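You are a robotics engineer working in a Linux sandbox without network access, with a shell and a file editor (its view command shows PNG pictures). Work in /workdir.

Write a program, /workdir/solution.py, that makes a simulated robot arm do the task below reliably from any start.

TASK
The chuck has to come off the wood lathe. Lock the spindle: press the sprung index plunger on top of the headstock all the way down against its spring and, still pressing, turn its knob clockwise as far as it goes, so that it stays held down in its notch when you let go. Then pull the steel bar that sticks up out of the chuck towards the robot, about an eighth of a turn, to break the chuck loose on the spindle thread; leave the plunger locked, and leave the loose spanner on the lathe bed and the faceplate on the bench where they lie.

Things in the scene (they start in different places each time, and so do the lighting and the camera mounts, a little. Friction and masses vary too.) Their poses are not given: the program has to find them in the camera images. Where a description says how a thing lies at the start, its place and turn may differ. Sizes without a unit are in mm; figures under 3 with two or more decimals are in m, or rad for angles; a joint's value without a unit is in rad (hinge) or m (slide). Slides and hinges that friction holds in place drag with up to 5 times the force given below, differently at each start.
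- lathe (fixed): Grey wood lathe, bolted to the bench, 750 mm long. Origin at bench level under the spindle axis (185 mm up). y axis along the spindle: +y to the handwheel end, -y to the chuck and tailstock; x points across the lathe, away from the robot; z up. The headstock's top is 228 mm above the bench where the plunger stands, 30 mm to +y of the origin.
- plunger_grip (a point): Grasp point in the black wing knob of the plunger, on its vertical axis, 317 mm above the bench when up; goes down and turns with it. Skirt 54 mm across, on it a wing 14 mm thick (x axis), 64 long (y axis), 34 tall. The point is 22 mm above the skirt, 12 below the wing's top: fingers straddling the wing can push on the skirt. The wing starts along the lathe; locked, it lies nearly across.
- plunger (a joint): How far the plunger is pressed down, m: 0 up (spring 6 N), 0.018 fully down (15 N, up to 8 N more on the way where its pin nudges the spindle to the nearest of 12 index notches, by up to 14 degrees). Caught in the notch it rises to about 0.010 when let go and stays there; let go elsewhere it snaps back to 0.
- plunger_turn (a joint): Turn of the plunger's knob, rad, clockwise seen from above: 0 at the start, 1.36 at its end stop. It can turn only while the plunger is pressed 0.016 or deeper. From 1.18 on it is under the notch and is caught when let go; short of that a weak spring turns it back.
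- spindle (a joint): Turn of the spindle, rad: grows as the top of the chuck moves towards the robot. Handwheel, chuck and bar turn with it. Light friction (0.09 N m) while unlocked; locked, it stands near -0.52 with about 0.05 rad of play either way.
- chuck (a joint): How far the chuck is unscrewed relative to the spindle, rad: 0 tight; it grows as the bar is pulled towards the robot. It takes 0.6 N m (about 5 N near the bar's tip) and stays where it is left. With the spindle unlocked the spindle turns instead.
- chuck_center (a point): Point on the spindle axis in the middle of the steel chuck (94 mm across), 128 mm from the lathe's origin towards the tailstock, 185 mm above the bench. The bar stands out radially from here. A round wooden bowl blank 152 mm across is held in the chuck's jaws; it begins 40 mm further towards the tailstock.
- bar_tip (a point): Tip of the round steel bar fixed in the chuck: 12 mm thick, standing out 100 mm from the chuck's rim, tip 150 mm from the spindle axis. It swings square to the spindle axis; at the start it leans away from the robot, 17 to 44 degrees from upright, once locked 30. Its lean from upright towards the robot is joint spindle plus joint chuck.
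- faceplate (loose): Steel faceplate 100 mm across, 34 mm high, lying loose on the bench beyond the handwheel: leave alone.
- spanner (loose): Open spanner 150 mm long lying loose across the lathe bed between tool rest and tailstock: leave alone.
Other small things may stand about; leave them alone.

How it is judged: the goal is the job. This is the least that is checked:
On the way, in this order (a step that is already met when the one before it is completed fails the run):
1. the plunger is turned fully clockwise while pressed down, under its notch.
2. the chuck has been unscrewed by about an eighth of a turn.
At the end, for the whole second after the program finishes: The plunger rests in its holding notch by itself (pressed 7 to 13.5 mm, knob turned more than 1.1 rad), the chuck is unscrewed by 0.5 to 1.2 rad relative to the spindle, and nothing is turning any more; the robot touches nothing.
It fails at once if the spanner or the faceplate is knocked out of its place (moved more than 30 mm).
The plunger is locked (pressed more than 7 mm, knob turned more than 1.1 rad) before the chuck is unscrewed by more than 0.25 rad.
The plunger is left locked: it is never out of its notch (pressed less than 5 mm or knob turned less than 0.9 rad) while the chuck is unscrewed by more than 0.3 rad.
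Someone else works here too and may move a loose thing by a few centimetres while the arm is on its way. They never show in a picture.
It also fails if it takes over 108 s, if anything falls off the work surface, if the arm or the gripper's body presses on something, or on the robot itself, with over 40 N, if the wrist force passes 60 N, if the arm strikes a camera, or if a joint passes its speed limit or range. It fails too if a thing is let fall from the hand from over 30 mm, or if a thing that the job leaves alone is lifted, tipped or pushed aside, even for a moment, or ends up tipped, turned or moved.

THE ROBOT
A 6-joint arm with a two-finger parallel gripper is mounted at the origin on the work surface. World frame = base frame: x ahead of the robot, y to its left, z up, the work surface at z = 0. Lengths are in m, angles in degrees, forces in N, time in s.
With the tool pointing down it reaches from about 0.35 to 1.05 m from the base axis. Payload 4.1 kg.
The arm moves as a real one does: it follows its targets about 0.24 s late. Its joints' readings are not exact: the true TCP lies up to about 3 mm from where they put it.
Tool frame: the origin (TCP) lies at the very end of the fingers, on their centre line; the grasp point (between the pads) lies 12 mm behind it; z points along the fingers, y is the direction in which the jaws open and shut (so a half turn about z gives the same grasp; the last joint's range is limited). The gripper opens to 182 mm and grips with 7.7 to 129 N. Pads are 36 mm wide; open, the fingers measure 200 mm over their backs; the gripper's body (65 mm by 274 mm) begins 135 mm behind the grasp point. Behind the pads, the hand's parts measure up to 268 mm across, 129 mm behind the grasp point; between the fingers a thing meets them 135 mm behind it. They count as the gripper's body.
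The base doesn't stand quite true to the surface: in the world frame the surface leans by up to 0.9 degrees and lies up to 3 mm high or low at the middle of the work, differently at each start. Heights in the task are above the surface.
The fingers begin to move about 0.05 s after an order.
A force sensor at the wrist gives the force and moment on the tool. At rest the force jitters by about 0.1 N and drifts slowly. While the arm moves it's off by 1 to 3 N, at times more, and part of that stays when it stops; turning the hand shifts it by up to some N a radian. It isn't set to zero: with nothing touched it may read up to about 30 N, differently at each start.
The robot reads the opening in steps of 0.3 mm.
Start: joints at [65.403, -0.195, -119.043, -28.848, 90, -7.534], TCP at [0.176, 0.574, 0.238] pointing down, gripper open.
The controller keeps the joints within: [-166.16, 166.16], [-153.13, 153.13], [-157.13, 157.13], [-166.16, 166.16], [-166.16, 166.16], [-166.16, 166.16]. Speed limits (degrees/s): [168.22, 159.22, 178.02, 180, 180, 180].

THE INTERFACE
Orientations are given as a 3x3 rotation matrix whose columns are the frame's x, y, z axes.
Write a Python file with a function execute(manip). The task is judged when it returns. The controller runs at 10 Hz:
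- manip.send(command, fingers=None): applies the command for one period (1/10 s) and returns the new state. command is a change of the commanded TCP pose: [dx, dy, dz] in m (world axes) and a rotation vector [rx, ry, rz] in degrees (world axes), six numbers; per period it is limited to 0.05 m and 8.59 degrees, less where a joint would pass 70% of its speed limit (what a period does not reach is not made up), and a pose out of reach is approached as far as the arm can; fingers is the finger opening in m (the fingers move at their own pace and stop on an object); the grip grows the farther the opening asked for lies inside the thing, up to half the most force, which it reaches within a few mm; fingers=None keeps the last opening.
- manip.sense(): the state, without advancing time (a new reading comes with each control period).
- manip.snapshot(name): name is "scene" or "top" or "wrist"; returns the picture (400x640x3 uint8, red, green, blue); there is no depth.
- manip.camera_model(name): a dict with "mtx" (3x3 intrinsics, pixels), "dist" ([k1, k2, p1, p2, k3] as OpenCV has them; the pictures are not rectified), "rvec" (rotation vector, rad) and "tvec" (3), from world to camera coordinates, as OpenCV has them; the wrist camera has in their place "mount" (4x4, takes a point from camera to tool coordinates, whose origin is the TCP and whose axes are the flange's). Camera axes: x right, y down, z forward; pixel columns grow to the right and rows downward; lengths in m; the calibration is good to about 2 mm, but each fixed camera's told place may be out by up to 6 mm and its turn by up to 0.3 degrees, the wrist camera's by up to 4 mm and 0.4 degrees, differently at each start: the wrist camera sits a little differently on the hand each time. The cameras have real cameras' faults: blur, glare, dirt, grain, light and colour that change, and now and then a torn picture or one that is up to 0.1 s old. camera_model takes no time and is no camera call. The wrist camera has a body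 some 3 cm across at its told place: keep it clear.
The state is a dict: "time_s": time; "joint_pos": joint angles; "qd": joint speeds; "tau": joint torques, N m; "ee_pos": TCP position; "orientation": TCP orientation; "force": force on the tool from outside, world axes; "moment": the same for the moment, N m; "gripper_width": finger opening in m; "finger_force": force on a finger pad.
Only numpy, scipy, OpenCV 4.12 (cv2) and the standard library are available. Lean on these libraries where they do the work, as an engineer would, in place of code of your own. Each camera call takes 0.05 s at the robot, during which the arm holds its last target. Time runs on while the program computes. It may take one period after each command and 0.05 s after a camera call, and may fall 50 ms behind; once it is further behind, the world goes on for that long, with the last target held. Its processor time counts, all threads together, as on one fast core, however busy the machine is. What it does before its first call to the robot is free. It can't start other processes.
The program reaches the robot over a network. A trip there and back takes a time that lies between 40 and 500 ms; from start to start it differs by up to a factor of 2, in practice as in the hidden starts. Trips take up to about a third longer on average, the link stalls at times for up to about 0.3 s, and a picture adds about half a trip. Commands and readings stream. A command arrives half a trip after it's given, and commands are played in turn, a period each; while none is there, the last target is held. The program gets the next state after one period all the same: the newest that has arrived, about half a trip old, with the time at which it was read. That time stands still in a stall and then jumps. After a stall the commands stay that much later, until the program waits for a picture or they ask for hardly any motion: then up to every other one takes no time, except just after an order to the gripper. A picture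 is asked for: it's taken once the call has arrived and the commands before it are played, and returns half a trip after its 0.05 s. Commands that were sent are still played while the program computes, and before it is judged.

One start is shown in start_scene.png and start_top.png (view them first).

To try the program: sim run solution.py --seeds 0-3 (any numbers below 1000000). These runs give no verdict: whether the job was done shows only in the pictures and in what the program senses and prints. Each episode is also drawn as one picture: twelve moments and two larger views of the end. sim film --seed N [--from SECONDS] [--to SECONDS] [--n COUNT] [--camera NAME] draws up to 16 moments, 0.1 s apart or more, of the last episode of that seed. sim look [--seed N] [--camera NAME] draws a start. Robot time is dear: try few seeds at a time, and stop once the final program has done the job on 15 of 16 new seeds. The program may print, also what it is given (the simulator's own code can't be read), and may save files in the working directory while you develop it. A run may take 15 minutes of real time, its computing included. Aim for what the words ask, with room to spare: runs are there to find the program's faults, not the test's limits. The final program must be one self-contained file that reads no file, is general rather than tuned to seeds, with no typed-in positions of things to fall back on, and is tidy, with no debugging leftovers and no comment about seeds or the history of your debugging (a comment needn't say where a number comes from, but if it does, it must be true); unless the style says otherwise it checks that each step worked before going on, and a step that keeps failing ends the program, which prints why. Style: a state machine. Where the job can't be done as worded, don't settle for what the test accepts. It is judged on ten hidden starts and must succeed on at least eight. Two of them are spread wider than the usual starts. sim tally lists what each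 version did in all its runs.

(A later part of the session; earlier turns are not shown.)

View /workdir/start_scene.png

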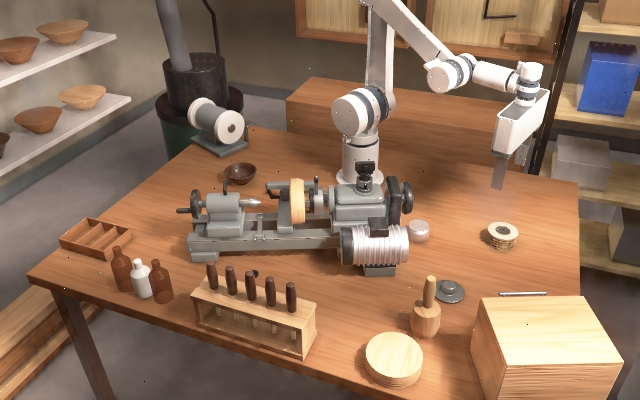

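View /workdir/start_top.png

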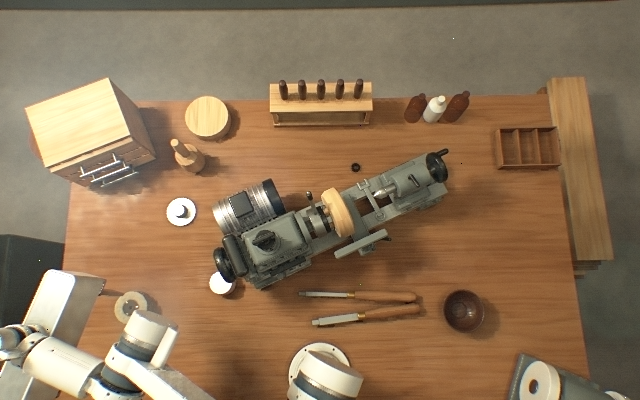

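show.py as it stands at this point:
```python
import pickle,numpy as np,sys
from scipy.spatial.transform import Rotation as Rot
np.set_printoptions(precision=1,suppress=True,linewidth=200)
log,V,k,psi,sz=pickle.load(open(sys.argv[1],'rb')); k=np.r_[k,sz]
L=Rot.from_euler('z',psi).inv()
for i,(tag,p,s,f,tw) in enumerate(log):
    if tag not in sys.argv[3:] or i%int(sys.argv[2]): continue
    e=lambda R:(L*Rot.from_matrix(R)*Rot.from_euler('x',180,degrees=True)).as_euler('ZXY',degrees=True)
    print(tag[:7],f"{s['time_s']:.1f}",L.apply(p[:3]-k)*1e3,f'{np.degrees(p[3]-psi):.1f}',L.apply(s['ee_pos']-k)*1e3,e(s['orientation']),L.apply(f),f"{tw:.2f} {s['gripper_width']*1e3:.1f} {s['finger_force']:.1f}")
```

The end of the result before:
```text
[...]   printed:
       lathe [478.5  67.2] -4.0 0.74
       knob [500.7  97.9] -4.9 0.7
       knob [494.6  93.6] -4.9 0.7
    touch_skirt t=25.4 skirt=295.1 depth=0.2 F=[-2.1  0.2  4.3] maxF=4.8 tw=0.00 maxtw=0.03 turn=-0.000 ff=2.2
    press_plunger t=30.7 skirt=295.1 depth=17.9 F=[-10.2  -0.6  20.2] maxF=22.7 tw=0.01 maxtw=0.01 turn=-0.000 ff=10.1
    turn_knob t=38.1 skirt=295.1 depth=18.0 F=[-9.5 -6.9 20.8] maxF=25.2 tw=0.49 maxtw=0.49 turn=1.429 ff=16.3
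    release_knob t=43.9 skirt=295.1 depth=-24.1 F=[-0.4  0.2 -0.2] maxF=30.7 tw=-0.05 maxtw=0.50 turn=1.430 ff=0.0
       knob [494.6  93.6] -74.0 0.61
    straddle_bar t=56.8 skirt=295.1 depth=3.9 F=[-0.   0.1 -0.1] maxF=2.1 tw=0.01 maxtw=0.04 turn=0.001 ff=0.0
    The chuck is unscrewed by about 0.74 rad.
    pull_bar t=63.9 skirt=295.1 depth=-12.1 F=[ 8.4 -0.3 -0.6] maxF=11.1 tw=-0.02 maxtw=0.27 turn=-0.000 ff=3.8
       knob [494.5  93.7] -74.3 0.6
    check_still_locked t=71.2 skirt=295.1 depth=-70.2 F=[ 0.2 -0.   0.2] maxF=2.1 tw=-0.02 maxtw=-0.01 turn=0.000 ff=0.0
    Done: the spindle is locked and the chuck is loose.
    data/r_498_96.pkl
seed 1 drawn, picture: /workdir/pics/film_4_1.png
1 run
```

```bash
cd /workdir; python3 show.py data/r_498_96.pkl 2 press_plunger turn_knob release_knob straddle_bar pull_bar release_bar; sim film --seed 1 --from 50 --to 68 --n 12 --camera scene
```

View /workdir/pics/film_4_1.png

```text
press_p 25.5 [ 0.   0.  -6.8] 90.0 [ 0.3  0.1 -0.9] [90.  -0.1 -0.1] [-2.1 -0.2  4.7] -0.00 16.0 2.3
press_p 25.6 [ 0.   0.  -8.6] 90.0 [ 0.2  0.1 -2.1] [90.  -0.  -0.1] [-1.9 -0.   5.1] 0.00 16.0 2.6
press_p 25.8 [  0.    0.  -10.5] 90.0 [ 0.3  0.1 -3.5] [90.  -0.1 -0.1] [-2.3 -0.1  6.1] 0.00 16.0 3.0
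press_p 26.1 [  0.    0.  -12.4] 90.0 [ 0.3  0.1 -5. ] [90.  -0.1 -0.1] [-2.3 -0.5  6.7] -0.00 16.0 3.4
press_p 26.3 [  0.    0.  -14.3] 90.0 [ 0.4  0.1 -6.7] [90.  -0.1 -0.1] [-3.2 -0.4  7.4] 0.00 16.0 3.8
press_p 26.4 [  0.    0.  -16.1] 90.0 [ 0.4  0.1 -8.1] [90.  -0.1 -0.1] [-3.8 -0.7  8.2] 0.00 16.0 4.1
press_p 26.7 [  0.   0. -18.] 90.0 [  0.5   0.1 -10.2] [90.  -0.1 -0.1] [-4.3 -0.8  9.5] 0.01 16.0 4.7
press_p 26.9 [  0.   0. -18.] 90.0 [  0.5   0.1 -12. ] [90.  -0.1 -0.1] [-5.  -0.8 10.4] 0.00 16.0 5.1
press_p 27.1 [  0.   0. -18.] 90.0 [  0.6   0.1 -13.7] [90.  -0.1 -0.1] [-5.7 -0.6 11.7] -0.00 16.0 5.8
press_p 27.3 [  0.   0. -18.] 90.0 [  0.6   0.1 -15.6] [90.  -0.1 -0.1] [-5.8 -1.1 11.6] 0.00 16.0 5.8
press_p 27.5 [  0.   0. -18.] 90.0 [  0.6   0.1 -16.7] [90.  -0.1 -0.1] [-6.3 -1.  12.3] 0.01 16.0 6.2
press_p 27.6 [  0.   0. -18.] 90.0 [  0.6   0.1 -16.8] [90.  -0.1 -0.1] [-6.3 -1.  12.4] -0.00 16.0 6.3
press_p 27.9 [  0.   0. -18.] 90.0 [  0.6   0.1 -16.9] [90.  -0.1 -0.1] [-6.4 -1.  12.6] 0.01 16.0 6.3
press_p 28.1 [  0.   0. -18.] 90.0 [  0.6   0.1 -16.9] [90.  -0.1 -0.1] [-6.4 -0.9 12.6] 0.00 16.0 6.3
press_p 28.3 [  0.    0.  -19.5] 90.0 [  0.6   0.1 -16.9] [90.  -0.1 -0.1] [-6.4 -1.  12.7] 0.01 16.0 6.3
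press_p 28.5 [  0.    0.  -19.5] 90.0 [  0.6   0.1 -16.9] [90.  -0.1 -0.1] [-6.3 -1.  12.6] 0.01 16.0 6.3
press_p 28.7 [  0.    0.  -19.5] 90.0 [  0.6   0.1 -16.9] [90.  -0.1 -0.1] [-6.3 -1.  12.5] 0.01 16.0 6.3
press_p 28.9 [  0.    0.  -19.5] 90.0 [  0.7   0.1 -17.4] [90.  -0.2 -0.1] [-6.9 -1.2 12.8] 0.00 16.0 6.4
press_p 29.1 [  0.    0.  -19.5] 90.0 [  0.8   0.2 -18. ] [90.  -0.2 -0.1] [-7.8 -1.1 15.6] 0.01 16.0 7.8
press_p 29.3 [  0.    0.  -19.5] 90.0 [  0.9   0.2 -17.9] [90.  -0.2 -0.1] [-8.  -1.2 15.5] 0.01 16.0 7.7
press_p 29.4 [  0.    0.  -20.1] 90.0 [  0.9   0.2 -17.9] [90.  -0.2 -0.1] [-8.  -1.1 15.5] 0.00 16.0 7.7
press_p 29.6 [  0.    0.  -20.1] 90.0 [  0.9   0.2 -17.9] [90.  -0.2 -0.1] [-8.1 -1.1 15.5] -0.00 16.0 7.7
press_p 29.9 [  0.    0.  -20.1] 90.0 [  0.9   0.2 -17.9] [90.  -0.2 -0.1] [-7.9 -1.1 15.5] 0.00 16.0 7.7
press_p 30.1 [  0.    0.  -20.1] 90.0 [  0.9   0.2 -17.9] [90.  -0.2 -0.1] [-7.9 -1.1 15.6] 0.01 16.0 7.7
press_p 30.3 [  0.    0.  -20.1] 90.0 [  1.1   0.2 -18. ] [90.  -0.2 -0.1] [-9.9 -1.3 20.1] 0.00 16.0 10.1
press_p 30.4 [  0.    0.  -20.1] 90.0 [  1.2   0.2 -17.9] [90.  -0.2 -0.1] [-10.1  -1.4  20.1] 0.01 16.0 10.1
press_p 30.7 [  0.    0.  -20.1] 90.0 [  1.2   0.2 -17.9] [90.  -0.2 -0.1] [-10.1  -1.4  20.2] 0.01 16.0 10.1
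turn_kn 30.9 [  0.    0.  -20.1] 89.1 [  1.2   0.2 -17.9] [90.  -0.2 -0.1] [-10.2  -1.4  20.3] 0.00 16.0 10.1
turn_kn 31.1 [  0.    0.  -20.1] 86.4 [  1.2   0.2 -17.9] [90.  -0.2 -0.1] [-10.2  -1.4  20.1] 0.00 16.0 10.1
turn_kn 31.2 [  0.    0.  -20.1] 82.4 [  1.2   0.2 -17.9] [90.  -0.2 -0.1] [-10.1  -1.3  20.2] 0.01 16.0 10.1
turn_kn 31.5 [  0.    0.  -20.1] 77.1 [  1.2   0.2 -17.9] [89.7 -0.2 -0.1] [-10.2  -1.6  20.6] 0.03 16.0 10.1
turn_kn 31.7 [  0.    0.  -20.1] 70.9 [  1.2   0.2 -17.9] [88.2 -0.2 -0.1] [-10.2  -2.2  20.2] 0.04 16.0 10.1
turn_kn 31.9 [  0.    0.  -20.1] 64.0 [  1.2   0.2 -17.9] [85.2 -0.2 -0.1] [-10.7  -2.7  20.6] 0.03 16.0 10.0
turn_kn 32.0 [  0.    0.  -20.1] 56.7 [  1.2   0.2 -17.9] [81.8 -0.2 -0.1] [-10.6  -2.9  20.3] 0.03 16.0 10.0
turn_kn 32.3 [  0.    0.  -20.1] 49.2 [  1.2   0.2 -17.9] [75.3 -0.2 -0.2] [-11.3  -3.4  20.7] 0.02 16.0 10.1
turn_kn 32.5 [  0.    0.  -20.1] 41.7 [  1.2   0.2 -18. ] [69.2 -0.2 -0.2] [-11.4  -3.   20.8] 0.02 16.0 10.2
turn_kn 32.7 [  0.    0.  -20.1] 34.5 [  1.2   0.2 -18. ] [62.  -0.2 -0.2] [-11.3  -3.2  20.7] 0.01 16.0 10.2
turn_kn 32.9 [  0.    0.  -20.1] 28.0 [  1.2   0.2 -18. ] [55.  -0.1 -0.2] [-11.7  -2.8  21.1] 0.01 16.0 10.1
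turn_kn 33.1 [  0.    0.  -20.1] 22.2 [  1.2   0.2 -18. ] [47.2 -0.1 -0.2] [-12.5  -2.2  20.3] 0.01 16.0 9.8
turn_kn 33.3 [  0.    0.  -20.1] 17.5 [  1.1   0.2 -18. ] [39.8 -0.1 -0.3] [-11.2  -1.4  20. ] 0.01 16.0 9.4
turn_kn 33.5 [  0.    0.  -20.1] 14.1 [  1.1   0.2 -18. ] [32.6 -0.  -0.3] [-11.3  -1.3  18.7] 0.02 16.0 9.2
turn_kn 33.7 [  0.    0.  -20.1] 12.3 [  1.1   0.2 -18. ] [26.5 -0.  -0.3] [-11.   -1.6  18.7] 0.01 16.0 9.1
turn_kn 33.9 [  0.    0.  -20.1] 12.1 [  1.1   0.2 -18. ] [21.3  0.  -0.3] [-10.7  -2.6  18.6] 0.02 16.0 9.1
turn_kn 34.0 [  0.    0.  -20.1] 12.1 [  1.2   0.2 -18. ] [16.9  0.  -0.3] [-11.   -3.4  18.6] 0.02 16.0 9.1
turn_kn 34.3 [  0.    0.  -20.1] 12.1 [  1.4   0.1 -18. ] [13.7  0.  -0.3] [-10.   -6.2  21.1] 0.02 16.0 11.7
turn_kn 34.5 [  0.    0.  -20.1] 12.1 [  1.4   0.1 -18. ] [12.5  0.  -0.3] [-10.   -6.5  21.3] 0.02 16.0 11.9
turn_kn 34.7 [  0.    0.  -20.1] 12.1 [  1.4   0.1 -18. ] [12.1  0.  -0.3] [-9.9 -6.5 21.5] 0.02 16.0 12.0
turn_kn 34.9 [  0.    0.  -20.1] 12.1 [  1.4   0.1 -18. ] [12.1  0.  -0.3] [-10.   -6.6  21.3] 0.03 16.0 12.0
turn_kn 35.0 [  0.    0.  -20.1] 12.1 [  1.4   0.1 -18. ] [12.   0.  -0.3] [-10.   -6.6  21.4] 0.03 16.0 12.0
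turn_kn 35.2 [  0.    0.  -20.1] 10.1 [  1.4   0.1 -18. ] [12.   0.  -0.3] [-10.1  -6.6  21.4] 0.03 16.0 12.0
turn_kn 35.5 [  0.    0.  -20.1] 10.1 [  1.4   0.1 -18. ] [12.   0.  -0.3] [-10.2  -6.6  21.4] 0.02 16.0 12.0
turn_kn 35.7 [  0.    0.  -20.1] 10.1 [  1.4   0.1 -18. ] [12.   0.  -0.3] [-10.2  -6.5  21.3] 0.02 16.0 12.0
turn_kn 35.9 [  0.    0.  -20.1] 10.1 [  1.4   0.1 -18. ] [10.8  0.  -0.3] [-10.4  -6.5  21.5] 0.03 16.0 12.3
turn_kn 36.1 [  0.    0.  -20.1] 10.1 [  1.4   0.1 -18. ] [10.2  0.  -0.3] [-10.4  -6.9  21.6] 0.06 16.0 12.7
turn_kn 36.3 [  0.    0.  -20.1] 10.1 [  1.4   0.1 -18. ] [10.1  0.  -0.3] [-10.4  -6.9  21.6] 0.09 16.0 12.9
turn_kn 36.5 [  0.    0.  -20.1] 10.1 [  1.4   0.1 -18. ] [10.   0.  -0.3] [-10.5  -7.1  21.6] 0.10 16.0 13.0
turn_kn 36.7 [  0.    0.  -20.1] 10.1 [  1.4   0.1 -18. ] [10.   0.  -0.3] [-10.5  -7.2  21.5] 0.10 16.0 13.0
turn_kn 36.9 [  0.    0.  -20.1] 8.1 [  1.4   0.1 -18. ] [10.   0.  -0.3] [-10.3  -7.1  21.4] 0.10 16.0 13.0
turn_kn 37.0 [  0.    0.  -20.1] 8.1 [  1.4   0.1 -18. ] [10.   0.  -0.3] [-10.3  -7.1  21.5] 0.10 16.0 13.0
turn_kn 37.2 [  0.    0.  -20.1] 8.1 [  1.4   0.1 -18. ] [10.   0.  -0.3] [-10.4  -7.   21.6] 0.10 16.0 13.0
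turn_kn 37.5 [  0.    0.  -20.1] 8.1 [  1.4   0.  -18. ] [ 8.8  0.  -0.3] [-9.5 -7.6 21.2] 0.35 16.0 15.4
turn_kn 37.6 [  0.    0.  -20.1] 8.1 [  1.4   0.  -18. ] [ 8.3  0.  -0.3] [-9.  -7.8 20.8] 0.46 16.3 16.1
turn_kn 37.9 [  0.    0.  -20.1] 8.1 [  1.4   0.  -18. ] [ 8.1  0.  -0.3] [-9.  -7.8 20.8] 0.49 16.3 16.3
turn_kn 38.1 [  0.    0.  -20.1] 8.1 [  1.4   0.  -18. ] [ 8.1  0.  -0.3] [-9.  -7.7 20.7] 0.49 16.3 16.3
release 38.3 [  0.    0.  -19.9] 8.1 [  1.4   0.  -18. ] [ 8.1  0.  -0.3] [-9.1 -7.9 20.7] 0.49 16.3 16.3
release 38.5 [  0.    0.  -18.5] 8.1 [  1.4   0.  -18. ] [ 8.1  0.  -0.3] [-9.  -7.8 20.8] 0.49 16.3 16.3
release 38.6 [  0.    0.  -15.9] 8.1 [  1.4   0.  -18. ] [ 8.1  0.  -0.3] [-9.  -7.7 20.7] 0.49 16.3 16.3
release 38.9 [  0.    0.  -12.7] 8.1 [  1.4   0.  -18. ] [ 8.1  0.  -0.3] [-9.  -7.7 20.6] 0.49 16.3 16.3
release 39.0 [ 0.   0.  -9.2] 8.1 [  1.4   0.  -18. ] [ 8.1  0.  -0.3] [-8.8 -7.7 20.9] 0.50 16.3 16.3
release 39.2 [ 0.   0.  -5.8] 8.1 [  1.4   0.  -18. ] [ 8.1  0.  -0.3] [-8.9 -7.7 20.7] 0.49 16.3 16.3
release 39.4 [ 0.   0.  -2.9] 8.1 [  1.1   0.  -18.2] [ 8.1  0.  -0.3] [-5.1 -6.4 29.6] 0.45 16.3 15.8
release 39.6 [ 0.   0.  -0.9] 8.1 [ -0.2  -0.  -18. ] [8.  0.1 0.1] [ 2.6 -1.9 12.7] 0.18 16.3 6.4
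release 39.9 [ 0.   0.  -0.1] 8.1 [ -0.2  -0.  -14.5] [8.  0.1 0.1] [ 2.2 -1.4 11.3] 0.14 16.0 5.7
release 40.0 [ 0.   0.  -0.1] 8.1 [ -0.3  -0.  -11.4] [8.  0.1 0.1] [ 3.  -1.3  9.8] 0.10 16.0 4.7
release 40.3 [ 0.   0.  -0.1] 8.1 [-1.4 -0.1 -9.9] [8.  0.1 0.3] [ 4.4  0.3 -1.1] 0.05 16.0 2.8
release 40.5 [ 0.   0.  -0.1] 8.1 [-2.2 -0.3 -7.5] [8.  0.1 0.4] [ 0.5 -2.1 -5.2] 0.05 16.0 2.6
release 40.7 [ 0.   0.  -0.1] 8.1 [-1.   0.4 -2.5] [8.1 0.1 0.1] [-0.5 -6.6 -6.4] 0.06 16.0 3.2
release 40.8 [ 0.   0.  -0.1] 8.1 [-0.8  0.5 -1.6] [8.1 0.1 0. ] [-0.4 -6.6 -6.7] 0.07 16.0 3.4
release 41.1 [ 0.   0.  -0.1] 8.1 [-0.8  0.5 -1.6] [8.1 0.1 0. ] [-0.2 -6.6 -6.6] 0.07 16.0 3.4
release 41.2 [ 0.   0.  -0.1] 8.1 [-0.8  0.5 -1.6] [8.1 0.1 0. ] [-0.3 -6.6 -6.4] 0.07 16.0 3.4
release 41.5 [ 0.   0.  -0.1] 8.1 [-0.8  0.5 -1.6] [8.1 0.1 0. ] [-0.4 -6.7 -6.3] 0.06 16.0 3.4
release 41.7 [ 0.   0.  -0.1] 8.1 [-0.8  0.6 -1.6] [8.1 0.1 0. ] [-1.  -5.3 -6.1] 0.03 16.3 2.5
release 41.9 [ 0.   0.  -0.1] 8.1 [ 0.2  0.8 -0.1] [ 8.1  0.1 -0.1] [-0.8 -0.5  0.1] -0.05 54.7 0.0
release 42.0 [ 0.   0.  -0.1] 8.1 [0.3 0.8 0.5] [ 8.1  0.1 -0.2] [-0.6  0.1  0.1] -0.04 59.8 0.0
release 42.2 [ 0.   0.  -0.1] 8.1 [0.1 0.8 0.4] [ 8.1  0.1 -0.1] [-0.7 -0.   0.4] -0.04 59.8 0.0
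release 42.5 [ 0.   0.  -0.1] 8.1 [-0.1  0.8  0.2] [ 8.1  0.1 -0.1] [-0.7  0.1  0. ] -0.05 59.8 0.0
release 42.6 [ 0.   0.  -0.1] 8.1 [-0.1  0.8  0.2] [ 8.1  0.1 -0.1] [-0.7 -0.1  0.1] -0.05 59.8 0.0
release 42.9 [0. 0. 6.] 8.1 [-0.1  0.4  0.2] [ 8.1  0.  -0.1] [-1.  -0.2 -0. ] -0.05 59.8 0.0
release 43.1 [ 0.   0.  20.9] 8.1 [-0.1  0.3  0.2] [ 8.1 -0.  -0.1] [-1. -0. -0.] -0.05 59.8 0.0
release 43.2 [-0.   0.  39.7] 8.1 [-0.1  0.3  0.2] [ 8.1 -0.  -0.1] [-1.  -0.1  0. ] -0.05 59.8 0.0
release 43.4 [-0.   0.  57.1] 8.1 [-0.5  0.2  0.3] [ 8.1 -0.   0. ] [-1.   0.  -0.5] -0.04 59.8 0.0
release 43.7 [-0.   0.  68.3] 8.1 [-0.2  0.2  9.4] [ 8.1 -0.  -0. ] [-0.4 -0.5 -0.1] -0.05 59.8 0.0
release 43.9 [-0.   0.  69.9] 8.1 [ 0.1  0.3 24.1] [ 8.1 -0.  -0.1] [-0.4  0.1 -0.2] -0.05 59.8 0.0
straddl 50.0 [ -5.1 -75.9  70.5] 90.0 [-12.9 -69.8  70.3] [90.  -0.  -0.1] [ 0.2 -0.   0.2] -0.00 59.8 0.0
straddl 50.2 [ 14.7 -90.1  72.3] 90.0 [-12.9 -69.8  70.3] [90.  -0.  -0.1] [ 0.1 -0.1  0.3] 0.00 59.8 0.0
straddl 50.4 [  41.2 -109.1   74.7] 90.0 [-12.9 -69.8  70.3] [90.  -0.  -0.1] [0.2 0.1 0.3] -0.00 59.8 0.0
straddl 50.6 [  69.  -129.1   77.2] 90.0 [-13.8 -72.2  66.5] [90.1  1.3 -0.1] [-1.2  0.7 -0.7] -0.00 59.8 0.0
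straddl 50.8 [  92.8 -146.1   79.4] 90.0 [  2.1 -81.1  69.8] [90.   4.6 -0.3] [-0.6  0.4  0.6] 0.01 59.8 0.0
straddl 51.0 [ 107.3 -156.5   80.7] 90.0 [ 18.7 -90.9  71.3] [90.   8.6 -0.6] [-0.8  0.2  0.8] 0.01 59.8 0.0
straddl 51.2 [ 108.8 -158.    80.1] 90.0 [  45.1 -109.9   74.3] [90.  15.1 -0.6] [-0.2  0.7 -0.4] 0.01 59.8 0.0
straddl 51.4 [ 105.3 -158.    73.9] 90.0 [  73.1 -129.5   76.8] [90.  21.6 -0.6] [1.2 0.2 0.4] 0.01 59.8 0.0
straddl 51.6 [  99.2 -158.    63.2] 90.0 [  96.2 -145.7   78.1] [89.9 27.  -0.7] [ 1.2 -0.5  0.3] 0.04 59.8 0.0
straddl 51.8 [  91.3 -158.    49.5] 90.0 [ 106.3 -153.3   78.1] [90.  29.3 -0.6] [ 0.8 -0.3  0.3] 0.03 59.8 0.0
straddl 52.0 [  82.8 -158.    34.6] 90.0 [ 107.  -156.1   78.2] [90.  29.6 -0.3] [-0.1  0.  -0.5] 0.02 59.8 0.0
straddl 52.2 [  74.5 -158.    20.2] 90.0 [ 104.  -157.    70.5] [90.  29.9 -0.2] [ 0.1 -0.4  0.1] 0.03 59.8 0.0
straddl 52.4 [  67.4 -158.     7.8] 90.0 [  97.4 -157.2   59.7] [90.  29.9 -0.1] [0.4 0.4 0.2] 0.03 59.8 0.0
straddl 52.6 [  62.5 -158.    -0.9] 90.0 [  88.4 -157.4   44.4] [90.  29.8 -0.1] [-0.4 -1.   0.3] 0.02 59.8 0.0
straddl 52.8 [  60.6 -158.    -4.1] 90.0 [  80.  -157.4   29.6] [90.  29.8 -0.1] [ 0.2  0.6 -0.2] 0.02 59.8 0.0
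straddl 53.0 [  60.6 -158.    -4.1] 90.0 [  71.9 -157.4   15.5] [90.  29.8 -0.1] [-0.3  0.5 -0.2] 0.02 59.8 0.0
straddl 53.2 [  60.6 -158.    -4.1] 90.0 [  66.1 -157.5    5.4] [90.  29.8 -0.1] [ 0.4  0.1 -0.5] 0.02 59.8 0.0
straddl 53.4 [  60.6 -158.    -4.1] 90.0 [  62.4 -157.4   -1. ] [90.  29.8 -0.1] [-0.5 -0.   0. ] 0.02 59.8 0.0
straddl 53.6 [  60.6 -158.    -4.1] 90.0 [  61.2 -157.5   -3.3] [90.  29.8 -0.1] [-0.1  0.1  0. ] 0.03 59.8 0.0
straddl 53.8 [  60.6 -158.    -4.1] 90.0 [  61.1 -157.5   -3.7] [90.  29.8 -0.1] [-0.1  0.1  0.1] 0.03 59.8 0.0
straddl 54.0 [  60.6 -158.    -4.1] 90.0 [  61.  -157.5   -3.8] [90.  29.8 -0.1] [-0.2 -0.2  0. ] 0.03 59.8 0.0
straddl 54.2 [  60.6 -158.    -4.1] 90.0 [  60.9 -157.5   -3.9] [90.  29.8 -0.1] [-0.2 -0.1  0. ] 0.02 59.8 0.0
straddl 54.4 [  60.6 -158.    -4.1] 90.0 [  60.9 -157.5   -3.9] [90.  29.8 -0.1] [-0.   0.  -0.1] 0.01 59.8 0.0
straddl 54.6 [  60.6 -158.    -4.1] 90.0 [  60.9 -157.5   -3.9] [90.  29.8 -0.1] [ 0.1 -0.  -0.1] 0.01 59.8 0.0
straddl 54.8 [  60.6 -158.    -4.1] 90.0 [  60.9 -157.5   -3.9] [90.  29.8 -0.1] [ 0.1 -0.  -0.2] 0.00 57.1 0.0
straddl 55.0 [  60.6 -158.    -4.1] 90.0 [  60.9 -157.5   -3.9] [90.  29.8 -0.1] [ 0.1 -0.1 -0.2] -0.00 14.6 0.0
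straddl 55.2 [  60.6 -158.    -4.1] 90.0 [  60.9 -157.5   -3.9] [90.  29.8 -0.1] [1.8 0.  0.3] 0.03 11.2 64.5
straddl 55.4 [  60.6 -158.    -4.1] 90.0 [  60.9 -157.5   -3.9] [90.  29.8 -0.1] [ 1.8 -0.1  0.4] 0.03 11.2 64.5
straddl 55.6 [  60.6 -158.    -4.1] 90.0 [  60.9 -157.5   -3.9] [90.  29.8 -0.1] [ 1.7 -0.1  0.4] 0.03 11.2 64.5
straddl 55.8 [  60.6 -158.    -4.1] 90.0 [  60.9 -157.5   -3.9] [90.  29.8 -0.1] [ 1.7 -0.   0.3] 0.03 11.2 64.5
straddl 56.0 [  60.6 -158.    -4.1] 90.0 [  60.9 -157.5   -3.9] [90.  29.8 -0.1] [ 1.7 -0.   0.4] 0.02 11.2 64.5
straddl 56.2 [  60.6 -158.    -4.1] 90.0 [  60.9 -157.5   -3.9] [90.  29.8 -0.1] [0.  0.2 0.1] 0.01 28.9 0.0
straddl 56.4 [  60.6 -158.    -4.1] 90.0 [  60.9 -157.5   -3.9] [90.  29.8 -0.1] [-0.1  0.2 -0.3] 0.01 32.0 0.0
straddl 56.6 [  60.6 -158.    -4.1] 90.0 [  60.9 -157.5   -3.9] [90.  29.8 -0.1] [ 0.1  0.1 -0.1] 0.00 32.0 0.0
straddl 56.8 [  60.6 -158.    -4.1] 90.0 [  60.9 -157.5   -3.9] [90.  29.8 -0.1] [-0.   0.1 -0.1] 0.01 32.0 0.0
pull_ba 57.0 [  58.4 -158.    -2.8] 90.0 [  60.9 -157.5   -3.9] [90.  29.8 -0.1] [-0.2  0.2 -0.1] 0.01 32.0 0.0
pull_ba 57.2 [  54.2 -158.    -0.4] 90.0 [  60.9 -157.5   -3.9] [90.  29.8 -0.1] [-0.1  0.2 -0.1] 0.00 32.0 0.0
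pull_ba 57.4 [  51.9 -158.     0.8] 90.0 [  60.9 -157.5   -3.9] [90.  29.8 -0.1] [-0.   0.2 -0.2] 0.01 32.0 0.0
pull_ba 57.6 [  51.6 -158.     1. ] 90.0 [  60.7 -157.4   -3.4] [90.  29.7 -0.1] [ 0.4  0.4 -0. ] 0.00 32.0 0.0
pull_ba 57.8 [  50.5 -158.     1.5] 90.0 [  58.5 -157.1   -2. ] [90.  29.6 -0.1] [0.7 0.1 0. ] -0.00 32.0 0.0
pull_ba 58.0 [  48.9 -158.     2.2] 90.0 [  55.9 -157.7    0.6] [89.9 29.5 -0.1] [-0.2  0.5  0.3] -0.02 32.0 0.0
pull_ba 58.2 [  46.6 -158.     3.2] 90.0 [  53.2 -158.1    1.1] [89.9 29.6 -0. ] [ 0.3  0.4 -0.4] 0.00 32.0 0.0
pull_ba 58.4 [  43.7 -158.     4.3] 90.0 [  50.3 -157.7    1.4] [90.  29.6 -0. ] [ 4.4 -0.9  1. ] 0.11 32.0 1.4
pull_ba 58.6 [  40.4 -158.     5.6] 90.0 [  49.  -157.6    1.7] [90.1 29.   0. ] [ 2.8 -2.2 -1.8] 0.27 32.0 1.4
pull_ba 58.8 [  36.6 -158.     6.8] 90.0 [  47.8 -158.3    2.3] [90.  28.2  0.1] [ 2.3  2.8 -2.8] -0.29 32.0 1.3
pull_ba 59.0 [  32.3 -158.     8.1] 90.0 [  45.6 -158.4    3.4] [90.  26.7  0.1] [ 4.5  0.4 -8.2] -0.06 32.0 3.6
pull_ba 59.2 [  27.7 -158.     9.2] 90.0 [  42.6 -158.4    4.6] [90.  25.2  0. ] [ 3.1 -1.7 -9.8] 0.18 32.0 3.6
pull_ba 59.4 [  22.8 -158.    10.3] 90.0 [  39.5 -158.2    6.2] [90.  23.4  0. ] [ 4.7 -2.8 -8.8] 0.27 32.0 3.5
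pull_ba 59.6 [  17.6 -158.    11.1] 90.0 [  35.7 -158.1    7.6] [90.  21.4  0. ] [ 5.1 -2.8 -8. ] 0.25 32.0 3.5
pull_ba 59.8 [  12.2 -158.    11.8] 90.0 [  31.9 -158.1    8.8] [90.  19.6  0. ] [ 4.9 -2.8 -8.5] 0.24 32.0 3.5
pull_ba 60.0 [   6.7 -158.    12.2] 90.0 [  27.5 -158.1   10. ] [90.  17.5  0. ] [ 5.1 -3.  -8. ] 0.20 32.0 3.5
pull_ba 60.2 [   1.1 -158.    12.4] 90.0 [  21.7 -158.1   11.3] [90.  14.7  0. ] [ 5.3 -3.7 -7. ] 0.17 32.0 3.5
pull_ba 60.4 [  -4.4 -158.    12.3] 90.0 [  16.5 -158.1   12.2] [90.  12.2  0. ] [ 5.8 -3.6 -7.4] 0.13 32.0 3.5
pull_ba 60.6 [  -9.9 -158.    12. ] 90.0 [  11.2 -158.1   12.9] [90.   9.6  0. ] [ 6.  -3.3 -6.2] 0.08 32.0 3.5
pull_ba 60.8 [ -15.3 -158.    12.1] 90.0 [   5.5 -158.1   13.4] [90.   6.9  0. ] [ 6.5 -3.4 -5.5] 0.05 32.0 3.5
pull_ba 61.0 [ -20.4 -158.    12.1] 90.0 [   0.6 -158.2   13.6] [90.   4.6  0. ] [ 6.5 -3.3 -5.4] 0.01 32.0 3.4
pull_ba 61.2 [ -25.3 -158.    11.8] 90.0 [  -4.9 -158.2   13.6] [90.  2.  0.] [ 6.2 -3.3 -4.8] -0.04 32.0 3.4
pull_ba 61.4 [ -29.9 -158.    11.4] 90.0 [ -11.5 -158.2   13.6] [90.   0.2  0.1] [ 7.4 -4.1 -3.9] -0.08 32.0 3.7
pull_ba 61.6 [ -34.  -158.    10.8] 90.0 [ -16.  -158.2   13.8] [90.  -0.1  0. ] [ 7.7 -3.5 -5. ] -0.08 32.0 3.8
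pull_ba 61.8 [ -37.8 -158.    10.2] 90.0 [ -20.  -158.1   14. ] [90.  -0.4  0. ] [ 8.5 -2.3 -6.3] -0.06 32.0 3.8
pull_ba 62.0 [ -41.  -158.     9.6] 90.0 [ -23.3 -157.9   14.7] [90.  -0.7  0. ] [ 8.5 -0.9 -6.6] -0.03 32.0 3.7
pull_ba 62.2 [ -43.7 -158.     9. ] 90.0 [ -27.6 -157.9   14.5] [90.  -0.7  0. ] [ 8.4 -1.1 -5.3] -0.05 32.0 3.8
pull_ba 62.4 [ -45.8 -158.     8.4] 90.0 [ -31.5 -157.9   14.2] [90.  -0.7  0. ] [ 8.5 -0.7 -4.6] -0.03 32.0 3.8
pull_ba 62.6 [ -47.3 -158.     8.1] 90.0 [ -35.1 -157.9   13.7] [90.  -0.8  0. ] [ 8.4 -0.4 -3.4] -0.03 32.0 3.8
pull_ba 62.8 [ -48.  -158.     7.9] 90.0 [ -37.6 -158.    13.3] [90.  -0.8  0. ] [ 8.8 -0.4 -2.8] -0.03 32.0 3.8
pull_ba 63.0 [ -48.1 -158.     7.8] 90.0 [ -40.3 -158.    12.9] [90.  -0.8  0. ] [ 8.6 -0.1 -1.8] -0.02 32.0 3.8
pull_ba 63.2 [ -48.1 -158.     7.8] 90.0 [ -42.3 -158.    12.5] [90.  -0.8  0.1] [ 8.7  0.3 -1.2] -0.01 32.0 3.8
pull_ba 63.4 [ -48.1 -158.     7.8] 90.0 [ -43.5 -158.    12.2] [90.  -0.8  0.1] [ 8.4  0.1 -0.9] -0.02 32.0 3.8
pull_ba 63.6 [ -48.1 -158.     7.8] 90.0 [ -44.1 -158.    12.1] [90.  -0.8  0.1] [ 8.5  0.2 -0.6] -0.01 32.0 3.8
pull_ba 63.8 [ -48.1 -158.     7.8] 90.0 [ -44.2 -158.    12.1] [90.  -0.8  0.1] [ 8.4  0.3 -0.5] -0.02 32.0 3.8
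release 64.0 [ -48.1 -158.     7.8] 90.0 [ -44.2 -158.    12.1] [90.  -0.8  0.1] [ 8.5  0.2 -0.6] -0.01 32.0 3.8
release 64.2 [ -48.1 -158.     7.8] 90.0 [ -44.2 -158.    12.1] [90.  -0.8  0.1] [ 8.5  0.1 -0.5] -0.02 32.0 3.8
release 64.4 [ -48.1 -158.     7.8] 90.0 [ -44.2 -158.    12.1] [90.  -0.8  0.1] [ 8.4  0.3 -0.4] -0.02 32.0 3.8
release 64.6 [ -48.1 -158.     7.8] 90.0 [ -45.5 -157.7   11.1] [90.  -0.6  0. ] [0.1 0.  0.4] -0.01 49.3 0.0
release 64.8 [ -48.1 -158.     7.8] 90.0 [ -46.9 -157.4   10.1] [90.  -0.3 -0. ] [0.3 0.4 0.5] -0.02 59.8 0.0
release 65.0 [ -48.1 -158.     7.8] 90.0 [ -47.4 -157.3    9.7] [90.  -0.3 -0.1] [0.2 0.2 0.3] -0.02 59.8 0.0
release 65.2 [ -48.1 -158.     7.8] 90.0 [ -47.6 -157.3    9.5] [90.  -0.2 -0.1] [0.3 0.3 0.4] -0.03 59.8 0.0
release 65.4 [ -48.1 -158.     7.8] 90.0 [ -47.7 -157.2    8.4] [90.  -0.1 -0.1] [0.3 0.3 0.1] -0.02 59.8 0.0
release 65.6 [ -48.1 -158.     7.8] 90.0 [ -47.7 -157.2    8.2] [90.  -0.  -0.1] [0.2 0.4 0.3] -0.02 59.8 0.0
release 65.8 [ -48.1 -158.    10. ] 90.0 [ -48.  -157.2    7.7] [90.   0.  -0.1] [-0.3  0.3  0.4] -0.01 59.8 0.0
release 66.0 [ -48.1 -158.    23.9] 90.0 [ -48.4 -157.1    7.2] [90.   0.1 -0.1] [ 0.1 -0.1  0. ] -0.02 59.8 0.0
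release 66.2 [ -48.1 -158.    44. ] 90.0 [ -48.4 -157.1    7.2] [90.   0.1 -0.1] [ 0.2 -0.1  0.1] -0.02 59.8 0.0
release 66.4 [ -48.1 -158.    62.1] 90.0 [ -48.7 -157.     6.9] [90.   0.1 -0.2] [0.5 0.3 0. ] -0.02 59.8 0.0
release 66.6 [ -48.1 -158.    69.9] 90.0 [ -52.2 -156.2    7. ] [90.   0.9 -0.3] [-0.1  0.4 -1.3] -0.02 59.8 0.0
picture: /workdir/pics/part_0_1.png
```

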